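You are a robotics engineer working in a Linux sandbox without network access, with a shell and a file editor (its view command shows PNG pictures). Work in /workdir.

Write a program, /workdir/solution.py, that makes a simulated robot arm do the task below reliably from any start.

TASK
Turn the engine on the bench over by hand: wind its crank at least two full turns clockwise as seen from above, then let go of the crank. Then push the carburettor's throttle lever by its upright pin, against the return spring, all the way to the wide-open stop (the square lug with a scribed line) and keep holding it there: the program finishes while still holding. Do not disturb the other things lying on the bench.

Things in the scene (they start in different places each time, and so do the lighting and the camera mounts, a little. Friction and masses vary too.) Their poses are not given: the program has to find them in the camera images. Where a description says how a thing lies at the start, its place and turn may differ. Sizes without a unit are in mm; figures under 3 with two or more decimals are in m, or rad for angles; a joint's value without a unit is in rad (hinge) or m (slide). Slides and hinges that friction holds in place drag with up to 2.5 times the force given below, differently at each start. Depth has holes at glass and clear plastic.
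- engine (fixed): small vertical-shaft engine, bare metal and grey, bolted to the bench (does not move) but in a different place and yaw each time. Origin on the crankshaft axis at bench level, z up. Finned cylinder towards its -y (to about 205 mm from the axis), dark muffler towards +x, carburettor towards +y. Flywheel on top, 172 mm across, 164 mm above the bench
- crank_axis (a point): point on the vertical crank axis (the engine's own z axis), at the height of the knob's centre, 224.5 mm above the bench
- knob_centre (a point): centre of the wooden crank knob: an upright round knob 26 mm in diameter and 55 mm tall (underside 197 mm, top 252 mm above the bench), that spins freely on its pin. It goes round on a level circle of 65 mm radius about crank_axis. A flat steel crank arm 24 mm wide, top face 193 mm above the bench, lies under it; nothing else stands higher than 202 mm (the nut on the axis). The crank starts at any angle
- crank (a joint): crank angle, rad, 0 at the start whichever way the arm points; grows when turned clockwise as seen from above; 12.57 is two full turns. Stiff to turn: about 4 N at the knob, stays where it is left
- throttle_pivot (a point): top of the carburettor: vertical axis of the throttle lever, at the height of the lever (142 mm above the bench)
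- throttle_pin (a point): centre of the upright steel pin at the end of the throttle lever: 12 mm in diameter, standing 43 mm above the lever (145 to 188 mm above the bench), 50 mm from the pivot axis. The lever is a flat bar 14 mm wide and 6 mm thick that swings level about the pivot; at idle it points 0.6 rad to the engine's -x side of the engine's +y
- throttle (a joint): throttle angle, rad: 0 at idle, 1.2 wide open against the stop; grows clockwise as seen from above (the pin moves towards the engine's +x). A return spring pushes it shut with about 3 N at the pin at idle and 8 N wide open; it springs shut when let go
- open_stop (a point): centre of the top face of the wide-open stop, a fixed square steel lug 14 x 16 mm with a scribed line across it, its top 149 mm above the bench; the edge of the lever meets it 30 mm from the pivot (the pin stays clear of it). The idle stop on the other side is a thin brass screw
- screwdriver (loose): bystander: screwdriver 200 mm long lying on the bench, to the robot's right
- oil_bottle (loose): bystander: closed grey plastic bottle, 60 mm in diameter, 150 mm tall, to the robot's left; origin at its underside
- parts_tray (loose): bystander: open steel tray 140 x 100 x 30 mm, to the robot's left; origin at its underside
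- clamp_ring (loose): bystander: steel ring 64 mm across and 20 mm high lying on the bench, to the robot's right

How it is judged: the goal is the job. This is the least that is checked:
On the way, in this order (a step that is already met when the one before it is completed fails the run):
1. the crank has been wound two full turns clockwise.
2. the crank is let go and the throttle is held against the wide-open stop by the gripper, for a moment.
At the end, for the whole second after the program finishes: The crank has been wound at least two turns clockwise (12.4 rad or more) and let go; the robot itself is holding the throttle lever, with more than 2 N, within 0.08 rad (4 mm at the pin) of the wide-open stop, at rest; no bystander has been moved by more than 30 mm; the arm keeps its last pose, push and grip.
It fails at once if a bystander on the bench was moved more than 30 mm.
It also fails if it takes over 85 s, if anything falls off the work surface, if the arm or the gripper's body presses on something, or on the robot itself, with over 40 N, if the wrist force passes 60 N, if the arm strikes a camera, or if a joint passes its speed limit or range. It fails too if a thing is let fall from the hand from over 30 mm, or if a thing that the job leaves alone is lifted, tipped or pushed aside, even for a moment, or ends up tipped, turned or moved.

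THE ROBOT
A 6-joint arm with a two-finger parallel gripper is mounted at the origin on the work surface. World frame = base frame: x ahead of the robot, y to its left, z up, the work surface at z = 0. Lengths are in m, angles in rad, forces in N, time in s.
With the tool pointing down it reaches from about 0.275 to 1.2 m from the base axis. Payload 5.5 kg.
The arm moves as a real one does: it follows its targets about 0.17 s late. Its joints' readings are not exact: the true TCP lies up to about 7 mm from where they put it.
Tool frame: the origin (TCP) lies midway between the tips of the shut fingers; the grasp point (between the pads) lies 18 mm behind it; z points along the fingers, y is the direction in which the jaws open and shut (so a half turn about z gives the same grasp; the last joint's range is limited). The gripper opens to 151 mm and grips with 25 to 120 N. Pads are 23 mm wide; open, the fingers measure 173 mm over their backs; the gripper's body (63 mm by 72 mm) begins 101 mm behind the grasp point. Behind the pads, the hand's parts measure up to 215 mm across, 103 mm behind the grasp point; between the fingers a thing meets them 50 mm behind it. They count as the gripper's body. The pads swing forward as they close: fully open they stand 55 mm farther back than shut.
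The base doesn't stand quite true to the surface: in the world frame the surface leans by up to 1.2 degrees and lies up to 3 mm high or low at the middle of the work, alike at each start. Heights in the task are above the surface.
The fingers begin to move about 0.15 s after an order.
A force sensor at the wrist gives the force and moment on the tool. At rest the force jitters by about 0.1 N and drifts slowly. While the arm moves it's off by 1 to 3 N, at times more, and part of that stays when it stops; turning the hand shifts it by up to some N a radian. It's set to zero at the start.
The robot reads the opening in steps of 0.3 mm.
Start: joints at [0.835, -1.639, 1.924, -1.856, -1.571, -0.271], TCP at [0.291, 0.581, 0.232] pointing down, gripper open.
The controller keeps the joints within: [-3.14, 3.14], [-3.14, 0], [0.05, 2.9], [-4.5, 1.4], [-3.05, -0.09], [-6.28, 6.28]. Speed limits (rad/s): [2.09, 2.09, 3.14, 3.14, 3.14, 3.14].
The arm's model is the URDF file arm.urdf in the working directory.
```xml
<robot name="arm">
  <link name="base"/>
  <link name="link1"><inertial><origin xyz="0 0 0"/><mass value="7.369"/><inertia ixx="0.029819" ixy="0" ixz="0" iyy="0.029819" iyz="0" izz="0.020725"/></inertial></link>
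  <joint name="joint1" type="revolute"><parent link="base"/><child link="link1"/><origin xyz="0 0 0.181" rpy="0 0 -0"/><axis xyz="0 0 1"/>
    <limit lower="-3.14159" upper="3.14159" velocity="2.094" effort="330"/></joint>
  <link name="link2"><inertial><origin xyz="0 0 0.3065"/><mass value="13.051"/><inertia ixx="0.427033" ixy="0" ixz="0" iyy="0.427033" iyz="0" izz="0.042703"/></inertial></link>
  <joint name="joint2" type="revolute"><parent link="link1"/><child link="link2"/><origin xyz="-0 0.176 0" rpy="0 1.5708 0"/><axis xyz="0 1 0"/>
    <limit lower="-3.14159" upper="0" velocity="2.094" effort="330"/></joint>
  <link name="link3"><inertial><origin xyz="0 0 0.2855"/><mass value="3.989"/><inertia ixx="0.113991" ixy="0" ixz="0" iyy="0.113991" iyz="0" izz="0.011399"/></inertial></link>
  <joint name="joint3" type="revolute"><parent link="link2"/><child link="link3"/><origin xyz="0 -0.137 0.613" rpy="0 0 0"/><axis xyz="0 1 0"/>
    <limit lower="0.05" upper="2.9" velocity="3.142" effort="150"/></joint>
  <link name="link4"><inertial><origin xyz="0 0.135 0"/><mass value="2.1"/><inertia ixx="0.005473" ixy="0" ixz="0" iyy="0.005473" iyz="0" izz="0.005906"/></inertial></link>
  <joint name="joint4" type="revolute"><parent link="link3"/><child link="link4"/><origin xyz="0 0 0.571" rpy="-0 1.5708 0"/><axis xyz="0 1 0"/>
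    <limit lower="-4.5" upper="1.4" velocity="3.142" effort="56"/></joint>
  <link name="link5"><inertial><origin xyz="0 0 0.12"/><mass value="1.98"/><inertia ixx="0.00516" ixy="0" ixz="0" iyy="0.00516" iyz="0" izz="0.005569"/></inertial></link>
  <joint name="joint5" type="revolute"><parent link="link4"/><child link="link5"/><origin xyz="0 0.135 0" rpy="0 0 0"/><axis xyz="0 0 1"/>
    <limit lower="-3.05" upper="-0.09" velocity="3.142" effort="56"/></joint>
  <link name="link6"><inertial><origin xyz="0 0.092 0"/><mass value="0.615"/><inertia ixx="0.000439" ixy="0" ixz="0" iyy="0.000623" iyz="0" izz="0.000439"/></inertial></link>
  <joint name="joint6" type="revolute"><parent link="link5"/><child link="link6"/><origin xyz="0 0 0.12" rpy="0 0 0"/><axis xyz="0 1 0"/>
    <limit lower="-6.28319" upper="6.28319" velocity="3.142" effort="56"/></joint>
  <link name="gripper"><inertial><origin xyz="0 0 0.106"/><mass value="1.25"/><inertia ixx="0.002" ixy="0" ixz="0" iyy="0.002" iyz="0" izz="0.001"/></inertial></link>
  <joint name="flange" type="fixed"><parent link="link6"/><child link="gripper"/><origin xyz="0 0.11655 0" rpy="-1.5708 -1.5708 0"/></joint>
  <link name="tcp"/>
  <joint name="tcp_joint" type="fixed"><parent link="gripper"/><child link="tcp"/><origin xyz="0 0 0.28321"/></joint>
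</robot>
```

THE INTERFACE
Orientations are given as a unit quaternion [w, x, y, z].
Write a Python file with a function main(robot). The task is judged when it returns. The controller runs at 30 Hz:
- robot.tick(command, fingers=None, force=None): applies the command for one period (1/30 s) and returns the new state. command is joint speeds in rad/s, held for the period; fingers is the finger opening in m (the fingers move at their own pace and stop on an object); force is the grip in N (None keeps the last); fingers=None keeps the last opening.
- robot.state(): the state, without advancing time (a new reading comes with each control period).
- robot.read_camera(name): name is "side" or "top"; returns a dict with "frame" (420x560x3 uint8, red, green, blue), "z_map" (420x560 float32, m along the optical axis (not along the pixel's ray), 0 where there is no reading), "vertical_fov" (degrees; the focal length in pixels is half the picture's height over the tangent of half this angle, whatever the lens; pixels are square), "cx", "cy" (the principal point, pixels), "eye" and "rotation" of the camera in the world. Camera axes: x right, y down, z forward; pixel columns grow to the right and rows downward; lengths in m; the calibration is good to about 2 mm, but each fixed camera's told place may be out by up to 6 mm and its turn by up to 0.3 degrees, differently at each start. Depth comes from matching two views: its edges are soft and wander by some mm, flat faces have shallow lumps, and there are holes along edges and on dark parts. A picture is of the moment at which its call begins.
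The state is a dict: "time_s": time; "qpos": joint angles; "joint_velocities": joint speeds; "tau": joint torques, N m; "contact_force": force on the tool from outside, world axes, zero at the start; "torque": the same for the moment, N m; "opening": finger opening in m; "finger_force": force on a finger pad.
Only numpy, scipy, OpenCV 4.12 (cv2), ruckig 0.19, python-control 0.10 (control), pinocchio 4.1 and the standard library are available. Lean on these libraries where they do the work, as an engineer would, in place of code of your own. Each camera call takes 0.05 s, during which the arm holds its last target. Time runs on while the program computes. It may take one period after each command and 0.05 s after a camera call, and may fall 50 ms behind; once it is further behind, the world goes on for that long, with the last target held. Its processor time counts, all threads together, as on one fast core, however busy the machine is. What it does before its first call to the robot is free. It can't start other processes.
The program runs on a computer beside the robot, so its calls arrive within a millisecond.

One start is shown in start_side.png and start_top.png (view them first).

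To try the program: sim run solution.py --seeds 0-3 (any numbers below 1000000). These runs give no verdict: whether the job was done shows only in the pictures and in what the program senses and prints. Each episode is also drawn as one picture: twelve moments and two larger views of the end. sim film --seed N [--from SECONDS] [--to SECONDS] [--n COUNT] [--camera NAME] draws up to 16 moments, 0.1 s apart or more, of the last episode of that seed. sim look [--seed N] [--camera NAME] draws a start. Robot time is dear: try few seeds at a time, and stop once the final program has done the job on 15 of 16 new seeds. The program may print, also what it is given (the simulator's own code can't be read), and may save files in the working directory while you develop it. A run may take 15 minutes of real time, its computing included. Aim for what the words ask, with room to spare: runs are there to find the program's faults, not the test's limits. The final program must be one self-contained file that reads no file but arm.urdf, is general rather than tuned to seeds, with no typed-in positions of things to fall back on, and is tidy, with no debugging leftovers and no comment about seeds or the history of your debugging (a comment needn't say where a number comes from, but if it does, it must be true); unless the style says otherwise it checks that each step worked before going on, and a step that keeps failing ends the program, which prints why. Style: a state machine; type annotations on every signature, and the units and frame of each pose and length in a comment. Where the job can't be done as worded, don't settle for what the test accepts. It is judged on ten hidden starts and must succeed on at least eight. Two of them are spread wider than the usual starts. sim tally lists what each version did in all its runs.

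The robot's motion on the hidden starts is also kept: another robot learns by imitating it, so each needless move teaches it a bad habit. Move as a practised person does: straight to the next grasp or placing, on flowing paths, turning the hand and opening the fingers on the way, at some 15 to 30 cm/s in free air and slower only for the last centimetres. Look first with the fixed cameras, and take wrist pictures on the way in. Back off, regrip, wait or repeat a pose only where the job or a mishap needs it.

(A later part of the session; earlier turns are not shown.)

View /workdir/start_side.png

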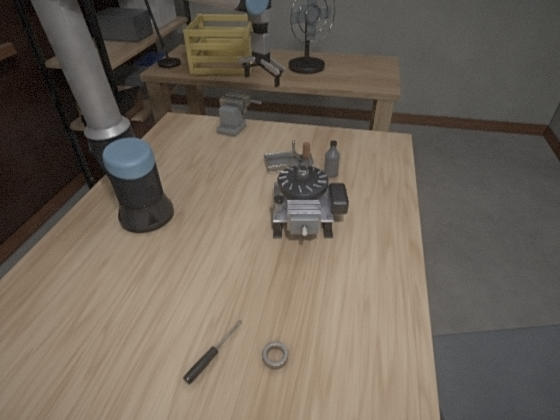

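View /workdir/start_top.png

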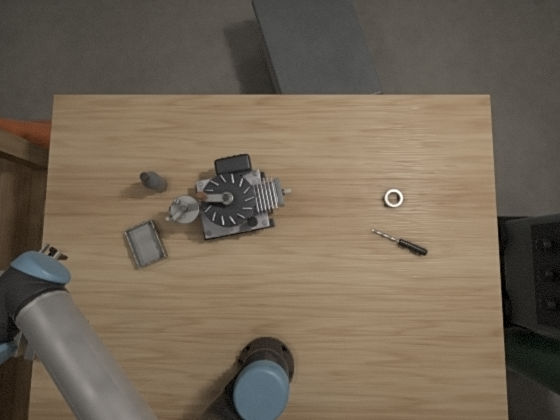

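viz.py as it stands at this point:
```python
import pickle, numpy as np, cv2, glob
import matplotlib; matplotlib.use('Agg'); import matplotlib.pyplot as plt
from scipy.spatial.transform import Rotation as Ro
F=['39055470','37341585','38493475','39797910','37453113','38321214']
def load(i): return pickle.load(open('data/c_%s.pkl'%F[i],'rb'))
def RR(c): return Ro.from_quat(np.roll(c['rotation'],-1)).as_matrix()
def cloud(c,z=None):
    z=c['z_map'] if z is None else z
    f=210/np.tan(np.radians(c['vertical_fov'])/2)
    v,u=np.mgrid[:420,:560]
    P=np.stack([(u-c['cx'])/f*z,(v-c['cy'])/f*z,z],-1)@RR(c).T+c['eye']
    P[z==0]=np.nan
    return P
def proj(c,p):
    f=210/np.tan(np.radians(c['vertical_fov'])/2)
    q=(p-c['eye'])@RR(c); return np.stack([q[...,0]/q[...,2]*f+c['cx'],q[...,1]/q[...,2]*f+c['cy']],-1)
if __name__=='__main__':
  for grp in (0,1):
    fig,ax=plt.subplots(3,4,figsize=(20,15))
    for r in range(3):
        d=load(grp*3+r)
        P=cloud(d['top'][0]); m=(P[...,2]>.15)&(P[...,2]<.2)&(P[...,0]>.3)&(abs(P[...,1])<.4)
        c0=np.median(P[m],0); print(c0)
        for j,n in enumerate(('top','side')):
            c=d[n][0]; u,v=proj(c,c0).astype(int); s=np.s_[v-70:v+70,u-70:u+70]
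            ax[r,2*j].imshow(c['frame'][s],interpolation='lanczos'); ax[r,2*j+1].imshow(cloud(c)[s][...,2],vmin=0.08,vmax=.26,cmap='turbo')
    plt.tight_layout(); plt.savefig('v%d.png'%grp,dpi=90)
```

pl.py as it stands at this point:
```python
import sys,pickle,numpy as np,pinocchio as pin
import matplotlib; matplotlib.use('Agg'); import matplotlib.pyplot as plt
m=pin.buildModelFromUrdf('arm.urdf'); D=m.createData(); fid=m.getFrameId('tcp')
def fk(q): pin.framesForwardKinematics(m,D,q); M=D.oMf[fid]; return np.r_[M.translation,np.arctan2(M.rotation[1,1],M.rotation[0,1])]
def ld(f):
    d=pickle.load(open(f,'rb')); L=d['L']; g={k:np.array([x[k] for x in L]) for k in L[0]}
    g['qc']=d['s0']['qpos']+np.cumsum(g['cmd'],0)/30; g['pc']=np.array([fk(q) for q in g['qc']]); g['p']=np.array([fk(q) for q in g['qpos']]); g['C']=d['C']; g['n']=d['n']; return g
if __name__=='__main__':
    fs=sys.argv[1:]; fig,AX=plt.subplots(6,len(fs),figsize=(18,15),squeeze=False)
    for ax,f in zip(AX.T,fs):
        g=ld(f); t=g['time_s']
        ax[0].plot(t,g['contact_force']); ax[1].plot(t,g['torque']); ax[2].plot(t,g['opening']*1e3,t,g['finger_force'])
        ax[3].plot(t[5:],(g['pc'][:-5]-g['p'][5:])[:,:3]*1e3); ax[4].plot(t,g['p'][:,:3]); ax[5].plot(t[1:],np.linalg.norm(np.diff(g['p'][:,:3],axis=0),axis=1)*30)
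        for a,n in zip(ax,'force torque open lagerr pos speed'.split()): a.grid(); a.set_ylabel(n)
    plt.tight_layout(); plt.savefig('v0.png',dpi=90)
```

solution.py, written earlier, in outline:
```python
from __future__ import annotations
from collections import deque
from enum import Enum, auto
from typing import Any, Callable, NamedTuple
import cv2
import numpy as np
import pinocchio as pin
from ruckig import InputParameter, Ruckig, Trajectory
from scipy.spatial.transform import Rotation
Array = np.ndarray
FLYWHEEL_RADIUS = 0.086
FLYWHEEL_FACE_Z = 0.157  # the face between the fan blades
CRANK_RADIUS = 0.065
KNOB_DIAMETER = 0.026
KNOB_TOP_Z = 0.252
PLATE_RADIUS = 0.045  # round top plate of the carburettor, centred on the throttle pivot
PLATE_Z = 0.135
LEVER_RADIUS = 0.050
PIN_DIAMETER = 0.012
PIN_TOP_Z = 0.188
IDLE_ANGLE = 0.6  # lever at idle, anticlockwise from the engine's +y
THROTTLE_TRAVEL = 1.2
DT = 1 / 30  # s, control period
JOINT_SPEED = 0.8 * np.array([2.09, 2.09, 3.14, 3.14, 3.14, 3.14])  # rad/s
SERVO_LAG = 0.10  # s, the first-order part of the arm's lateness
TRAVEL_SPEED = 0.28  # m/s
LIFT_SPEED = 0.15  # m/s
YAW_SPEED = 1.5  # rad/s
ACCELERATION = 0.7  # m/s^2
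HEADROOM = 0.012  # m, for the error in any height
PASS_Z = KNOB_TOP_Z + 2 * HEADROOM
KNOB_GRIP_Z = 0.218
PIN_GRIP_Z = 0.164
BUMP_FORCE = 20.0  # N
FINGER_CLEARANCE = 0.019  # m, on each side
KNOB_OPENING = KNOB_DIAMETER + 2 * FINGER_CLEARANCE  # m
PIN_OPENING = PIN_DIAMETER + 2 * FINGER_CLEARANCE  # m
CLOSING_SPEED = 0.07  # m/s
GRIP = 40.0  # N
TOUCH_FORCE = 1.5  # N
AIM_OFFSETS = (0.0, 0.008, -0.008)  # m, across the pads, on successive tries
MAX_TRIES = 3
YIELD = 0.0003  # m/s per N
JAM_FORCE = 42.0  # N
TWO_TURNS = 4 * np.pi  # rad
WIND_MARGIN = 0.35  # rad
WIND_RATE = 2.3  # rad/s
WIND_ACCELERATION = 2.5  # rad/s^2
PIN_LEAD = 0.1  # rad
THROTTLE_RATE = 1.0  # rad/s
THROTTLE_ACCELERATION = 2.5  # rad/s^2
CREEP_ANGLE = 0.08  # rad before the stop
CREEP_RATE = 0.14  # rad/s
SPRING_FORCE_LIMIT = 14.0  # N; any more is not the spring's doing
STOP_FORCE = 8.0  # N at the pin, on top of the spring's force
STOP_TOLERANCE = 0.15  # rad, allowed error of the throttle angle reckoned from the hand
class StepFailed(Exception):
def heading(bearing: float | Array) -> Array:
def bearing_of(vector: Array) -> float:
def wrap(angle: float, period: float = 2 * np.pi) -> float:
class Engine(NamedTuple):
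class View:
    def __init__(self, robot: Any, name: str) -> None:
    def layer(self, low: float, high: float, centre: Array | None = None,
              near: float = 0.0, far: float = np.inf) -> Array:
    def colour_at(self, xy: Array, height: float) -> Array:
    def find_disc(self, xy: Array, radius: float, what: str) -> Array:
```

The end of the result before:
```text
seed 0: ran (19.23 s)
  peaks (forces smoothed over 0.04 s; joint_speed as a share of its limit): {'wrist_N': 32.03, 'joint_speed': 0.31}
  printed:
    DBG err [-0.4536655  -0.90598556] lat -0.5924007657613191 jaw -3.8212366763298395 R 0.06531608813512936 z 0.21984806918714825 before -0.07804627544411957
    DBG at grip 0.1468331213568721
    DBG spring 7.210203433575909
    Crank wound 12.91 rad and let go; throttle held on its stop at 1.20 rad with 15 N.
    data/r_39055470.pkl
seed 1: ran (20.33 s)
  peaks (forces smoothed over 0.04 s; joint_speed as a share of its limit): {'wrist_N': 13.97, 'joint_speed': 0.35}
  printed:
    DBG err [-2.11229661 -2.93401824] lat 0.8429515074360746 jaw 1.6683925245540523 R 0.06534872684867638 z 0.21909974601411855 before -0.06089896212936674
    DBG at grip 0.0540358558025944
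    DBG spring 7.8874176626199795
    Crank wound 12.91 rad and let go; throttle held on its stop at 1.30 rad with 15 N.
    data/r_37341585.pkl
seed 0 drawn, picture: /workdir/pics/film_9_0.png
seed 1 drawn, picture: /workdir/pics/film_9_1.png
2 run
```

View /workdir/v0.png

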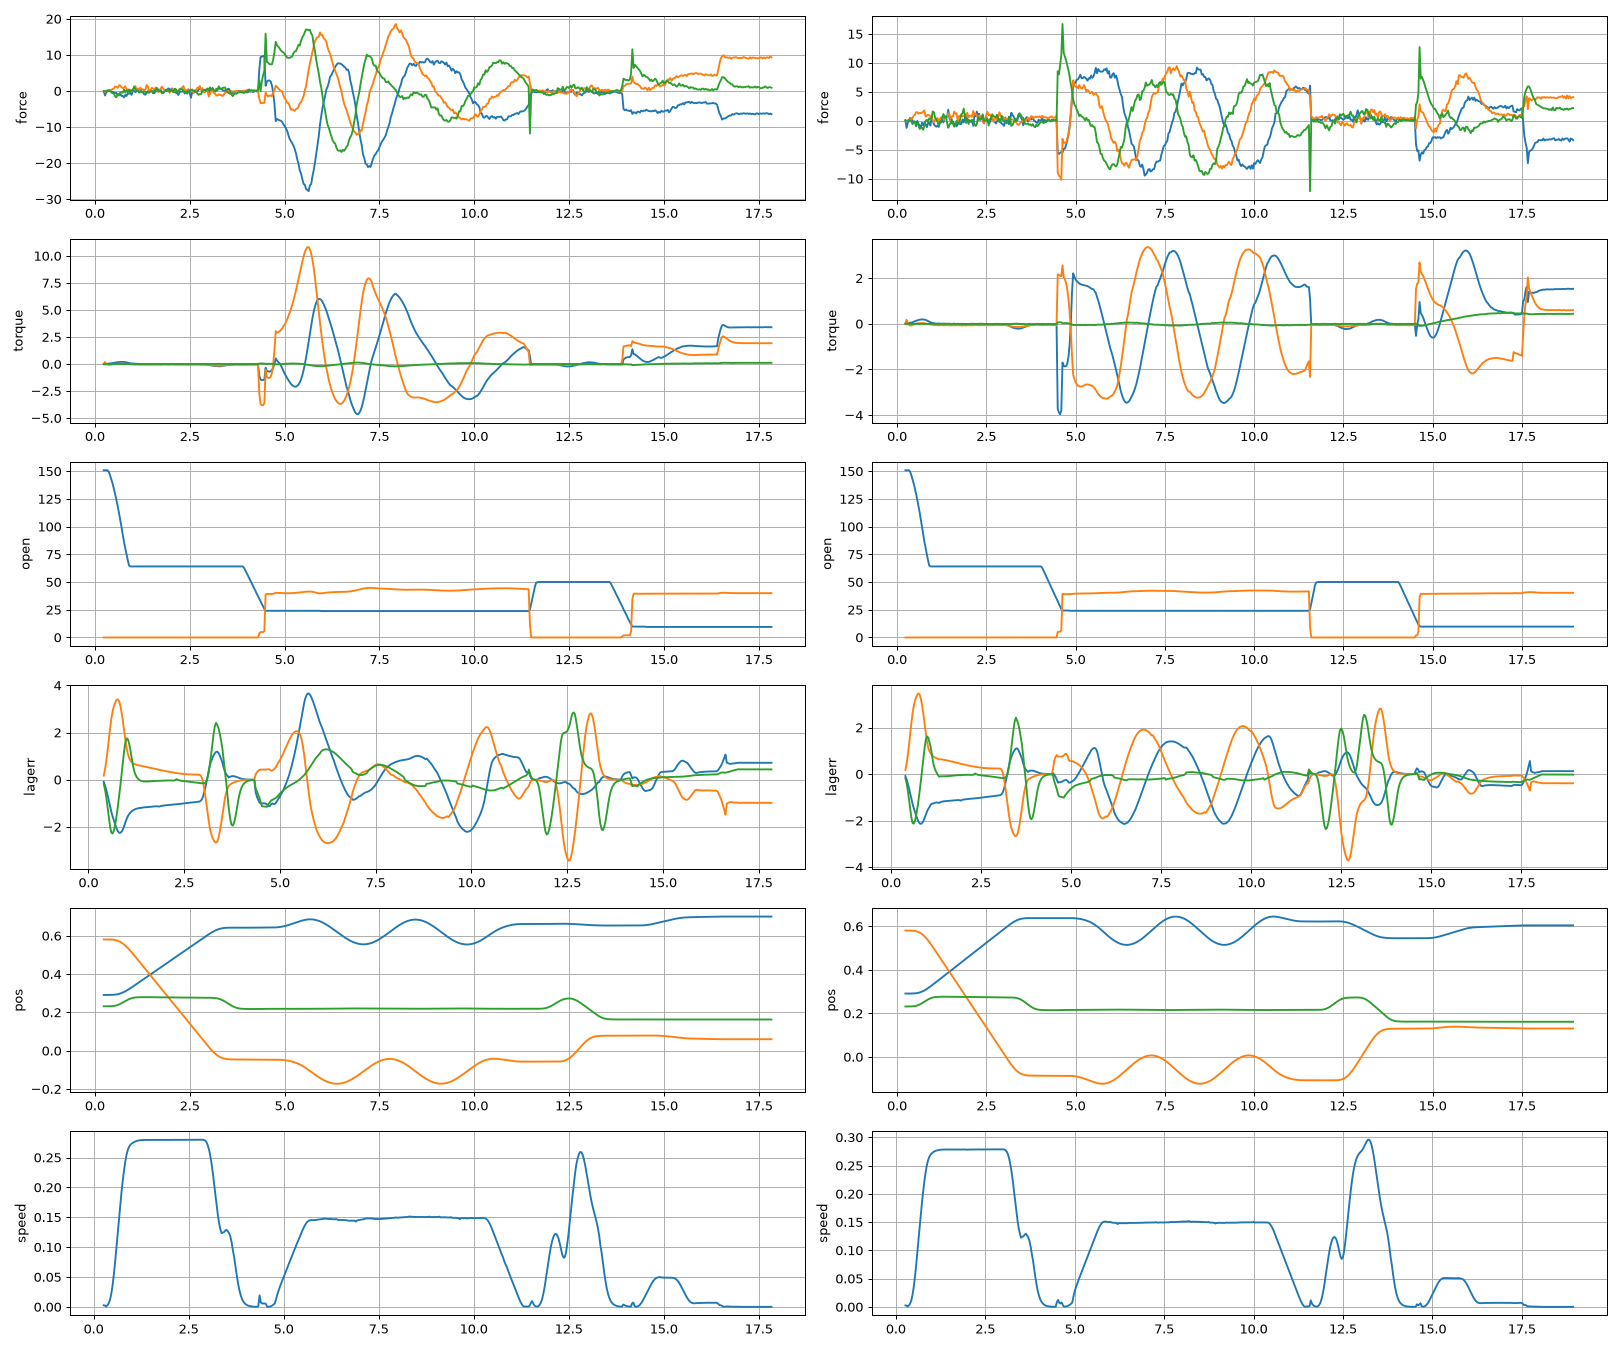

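```bash
cd /workdir; cat > t2.py <<'E'
import sys,glob,time
from viz import *
import solution as S
class Rb:
    def __init__(s,d): s.d={k:list(d[k]) for k in('top','side')}
    def read_camera(s,n): return s.d[n].pop(0)
fig,ax=plt.subplots(3,4,figsize=(20,15)); ax=ax.ravel()
for i in range(6):
    d=load(i); t=time.process_time(); b,e=S.survey(Rb(d)); t=time.process_time()-t
    v=S.View(Rb(d),'top'); a,k=v.find_crank(); a2=v.snap_to_rim(a,.086,.157)
    print(i,round(t,3),e.knob_bearing,S.bearing_of(k-a2),S.bearing_of(k-a))
    c=a2+.065*S.heading(e.knob_bearing); g=np.linspace(-.04,.04,200); I=v.colour_at(c+np.dstack(np.meshgrid(g,g)),.252)
    for A,J in((ax[2*i],np.clip((I-3)/2.5,0,1)),(ax[2*i+1],I[...,0]-.5*I[...,2])):
        A.imshow(J,origin='lower',extent=[-40,40,-40,40]); A.plot(*(13*S.heading(np.linspace(0,6.3))).T,'r'); A.plot(*((k-c)*1e3),'r+')
plt.tight_layout(); plt.savefig('v1.png',dpi=70)
E
python3 t2.py
cat > t3.py <<'E'
from pl import *
fs=sys.argv[1:]; fig,AX=plt.subplots(3,len(fs),figsize=(18,12),squeeze=False)
for ax,f in zip(AX.T,fs):
    g=ld(f); i=np.nonzero((g['opening']<.014))[0][0]; p=g['p'][i:]; y=np.unwrap(p[:,3]); t=g['time_s'][i:]
    F=g['contact_force'][i:]-g['contact_force'][i-12]; M=g['torque'][i:]-g['torque'][i-12]
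    fk(g['qpos'][i]); n=-D.oMf[fid].rotation[:,2]
    j=np.c_[np.cos(y),np.sin(y)]; ax[0].plot(t,(F[:,:2]*j).sum(1),t,F[:,0]*j[:,1]-F[:,1]*j[:,0],t,M@n/.05); ax[1].plot(t,y[0]-y); ax[2].plot(*(p[:,:2]*1e3).T); ax[2].axis('equal')
    s=np.linalg.lstsq(np.c_[2*p[:,:2],np.ones(len(p))],(p[:,:2]**2).sum(1),rcond=None)[0]; print('R',np.sqrt(s[2]+s[:2]@s[:2]),'chord',np.linalg.norm(p[-1,:2]-p[0,:2]),'yaw',y[0]-y[-1])
    print(np.c_[g['opening'][i-12:i+4]*1e3,g['contact_force'][i-12:i+4],g['finger_force'][i-12:i+4]].round(1))
    for a in ax:a.grid()
plt.tight_layout(); plt.savefig('v0.png',dpi=70)
E
python3 t3.py data/r_39055470.pkl data/r_37341585.pkl
```

View /workdir/v1.png

View /workdir/v0.png

View /workdir/pics/film_9_1.png

```text
0 0.308 1.2184026689892087 1.1834026689892088 1.216885943619991
1 0.297 -0.5085963895268574 -0.5335963895268574 -0.5218851158509332
2 0.3 3.076693537415153 3.051693537415153 3.0405787728926073
3 0.285 -2.135495172082946 -2.170495172082946 -2.1957577185211403
4 0.27 -2.211922495891641 -2.221922495891641 -2.2510089346102244
5 0.271 -3.1040168564525596 -3.1290168564525596 -3.138793769745588
R 0.050352592252506705 chord 0.05059503357672517 yaw 1.0802672750521782
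[[42.  -0.2 -0.1 -0.   0. ]
 [39.5 -0.2  0.1  0.2  0. ]
 [37.2 -0.4  0.   0.2  0. ]
 [35.  -0.5 -0.2  0.1  0. ]
 [32.5 -0.6 -0.1  0.   0. ]
 [30.2 -0.4 -0.1  0.2  0. ]
 [28.  -0.9 -0.1  1.5  0.9]
 [25.5 -5.   1.4  3.4  1.8]
 [23.2 -5.3  1.4  3.2  1.9]
 [21.  -5.1  1.8  3.   1.9]
 [18.5 -5.4  2.   3.1  1.9]
 [16.2 -5.4  2.   2.9  2. ]
 [14.  -5.6  2.   3.2  2. ]
 [11.8 -5.3  2.1  4.9  5.3]
 [ 9.8 -6.4  4.  11.6 34.5]
 [ 9.8 -5.9  2.4  6.4 39.5]]
R 0.053943207579631496 chord 0.05928447520755028 yaw 1.2544838134077327
[[42.   0.4  0.3  0.3  0. ]
 [39.5  0.4  0.5  0.1  0. ]
 [37.2  0.3  0.4  0.1  0. ]
 [35.   0.3  0.4  0.1  0. ]
 [32.5  0.4  0.4  0.1  0. ]
 [30.2  0.3  0.1  0.1  0. ]
 [28.   0.2  0.5  0.   0. ]
 [25.5  0.3  0.5  0.1  0. ]
 [23.2  0.3  0.4 -0.1  0. ]
 [21.   0.1  0.5  0.   0. ]
 [18.5  0.2  0.6 -0.   0. ]
 [16.2 -4.1 -1.3  2.8  1.9]
 [14.  -5.2  0.2  3.3  1.9]
 [11.8 -5.1  0.7  4.7  4.8]
 [10.1 -6.9  2.9 12.7 36.4]
 [ 9.8 -5.8  1.6  7.3 39.3]]
```

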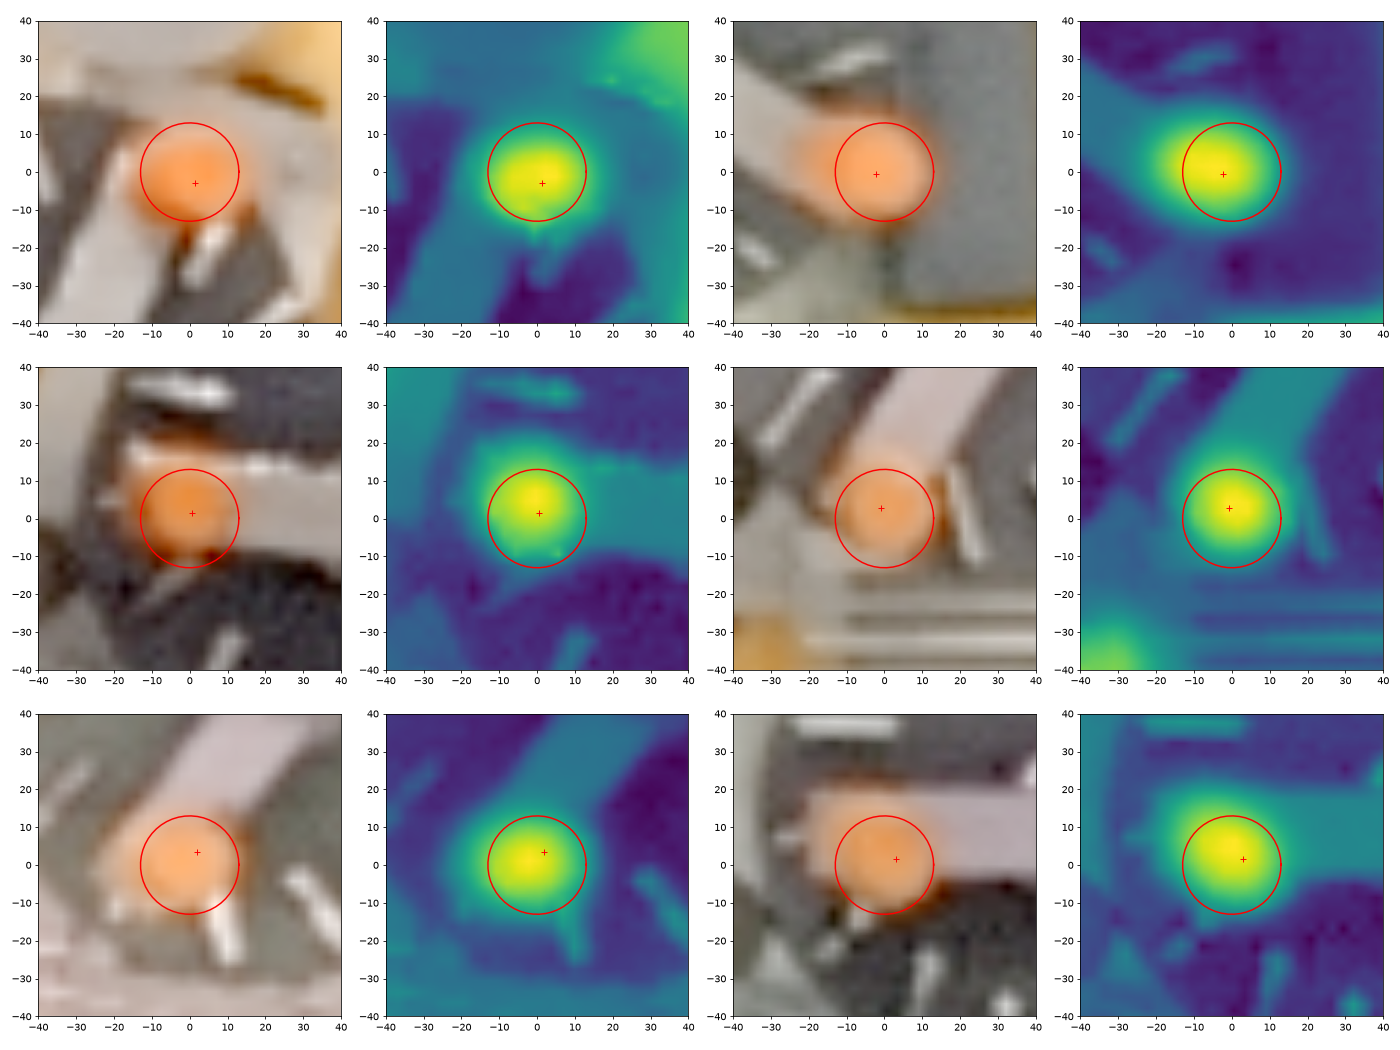

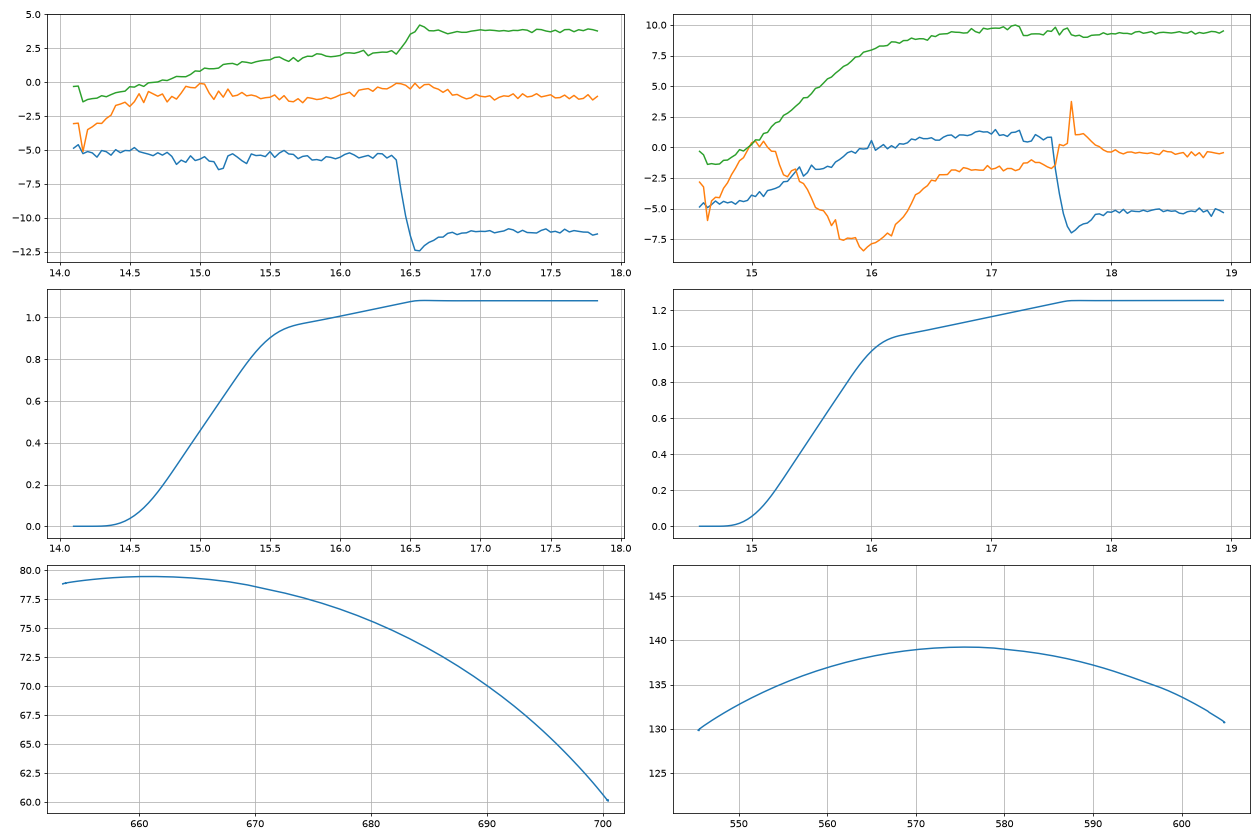

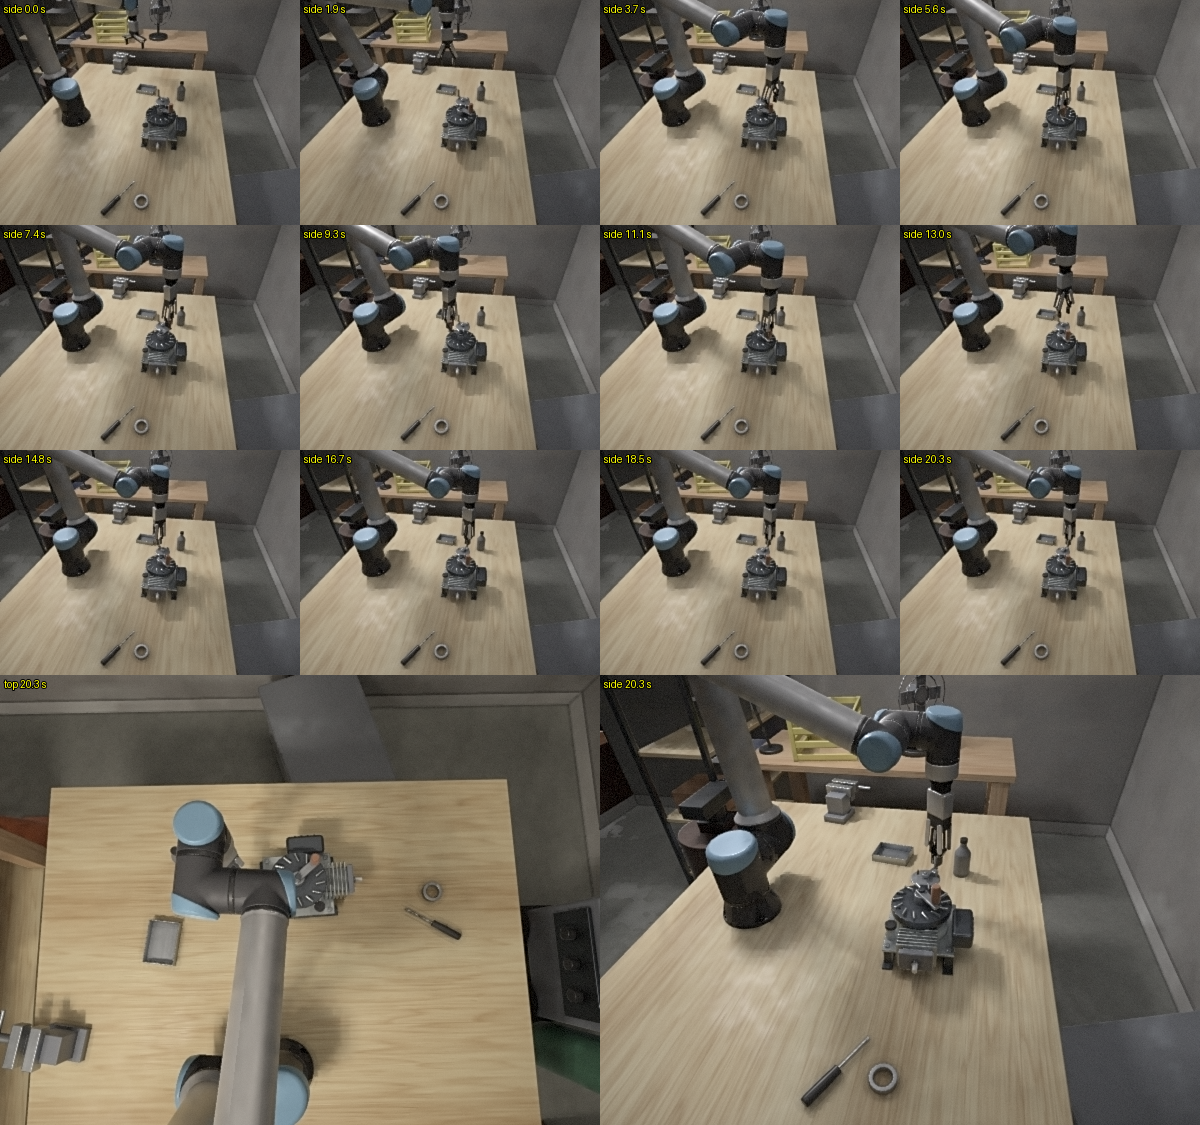

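```bash
cd /workdir; cat > t4.py <<'E'
from pl import *
fs=sys.argv[1:]; fig,AX=plt.subplots(3,len(fs),figsize=(18,12),squeeze=False)
for ax,f in zip(AX.T,fs):
    g=ld(f); I=np.nonzero((abs(g['opening']-.025)<.003)&(g['finger_force']>20))[0]; i=I[0]; p=g['p'][I]; pc=g['pc'][I]; t=g['time_s'][I]
    F=g['contact_force'][I]-g['contact_force'][i-12]
    s=np.linalg.lstsq(np.c_[2*p[:,:2],np.ones(len(p))][-110:],(p[-110:,:2]**2).sum(1),rcond=None)[0]; c=s[:2]
    d=p[:,:2]-c; r=np.linalg.norm(d,axis=1); u=d/r[:,None]; th=np.unwrap(np.arctan2(d[:,1],d[:,0]))
    print('c',c,'th0',th[0],'turn',th[0]-th[-1])
    ax[0].plot(t,(F[:,:2]*u).sum(1),t,F[:,1]*u[:,0]-F[:,0]*u[:,1],t,F[:,2]); ax[1].plot(t,r*1e3,t,np.linalg.norm(pc[:,:2]-c,axis=1)*1e3); ax[2].plot(t,th[0]-th)
    print(np.c_[g['opening'][i-9:i+9]*1e3,g['contact_force'][i-9:i+9],g['finger_force'][i-9:i+9],(g['p'][i-9:i+9,:3]-g['pc'][i,:3])*1e3].round(1))
    for a in ax:a.grid()
plt.tight_layout(); plt.savefig('v0.png',dpi=70)
E
python3 t4.py data/r_39055470.pkl data/r_37341585.pkl
```

View /workdir/v0.png

```text
c [ 0.61975006 -0.10682959] th0 1.2004310923186747 turn 12.89315110892129
[[44.2 -0.2  0.2  0.2  0.  -0.   0.   0. ]
 [42.   0.   0.1  0.   0.  -0.   0.   0. ]
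 [39.5 -0.1  0.2  0.1  0.  -0.   0.   0. ]
 [37.2 -0.1  0.2  0.2  0.  -0.   0.   0. ]
 [35.   5.9 -2.1  3.   3.8  0.  -0.   0. ]
 [32.8  9.4 -3.4 -0.1  4.8  0.5 -0.2  0.4]
 [30.2  9.5 -3.4  2.6  4.9  0.7 -0.3  0.5]
 [28.   9.7 -3.3  4.4  4.9  0.8 -0.4  0.6]
 [25.8  9.8 -3.3  5.6  5.8  1.  -0.4  0.8]
 [24.1  1.4 -0.4 15.9 38.9  1.  -0.4  1. ]
 [24.1  2.6 -1.2  8.1 39.4  1.  -0.4  1.1]
 [24.1  2.9 -1.5  7.9 39.3  1.  -0.4  1.1]
 [24.1  2.9 -1.3  7.5 39.3  1.  -0.4  1.1]
 [24.1  2.6 -1.2  7.4 39.3  1.  -0.4  1.1]
 [24.1  1.5 -1.4  7.4 39.3  1.1 -0.4  1.1]
 [24.1 -0.5 -0.5  8.7 39.4  1.1 -0.5  1.1]
 [24.1 -3.6  0.2 10.8 39.8  1.3 -0.5  1.1]
 [24.1 -8.4  1.4 13.6 40.3  1.4 -0.5  1.1]]
c [ 0.58019662 -0.05810522] th0 -0.4623519700170103 turn 12.957972836688542
[[ 44.2   0.2   0.7  -0.1   0.   -0.    0.    0. ]
 [ 42.    0.1   0.5   0.2   0.   -0.    0.    0. ]
 [ 39.5   0.1   0.5   0.1   0.   -0.    0.    0. ]
 [ 37.2   0.2   0.7   0.1   0.   -0.    0.    0. ]
 [ 35.    0.1   0.8  -0.1   0.   -0.    0.    0. ]
 [ 32.8  -5.5  -9.    8.6   5.   -0.   -0.2   0.1]
 [ 30.2  -5.7  -9.5   8.    5.1   0.   -0.6   0.3]
 [ 28.   -5.5  -9.7   9.6   5.2   0.1  -0.7   0.5]
 [ 25.8  -5.4 -10.2  11.4   6.6   0.2  -0.8   0.6]
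 [ 24.4  -5.5  -3.1  16.7  39.5   0.4  -0.8   0.8]
 [ 24.4  -4.8  -3.8  11.8  39.1   0.4  -0.8   1. ]
 [ 24.4  -4.8  -3.8  11.1  39.1   0.3  -0.8   1. ]
 [ 24.4  -4.2  -3.8  10.4  39.1   0.3  -0.8   1. ]
 [ 24.4  -3.5  -3.    9.6  39.    0.3  -0.8   1. ]
 [ 24.4  -2.3  -2.4   8.8  39.1   0.3  -0.8   1. ]
 [ 24.1  -0.9  -1.2   7.6  39.2   0.2  -0.9   1. ]
 [ 24.1   1.5   1.1   6.3  39.3   0.1  -1.    1.1]
 [ 24.1   3.8   4.6   5.2  39.4   0.   -1.1   1.1]]
```

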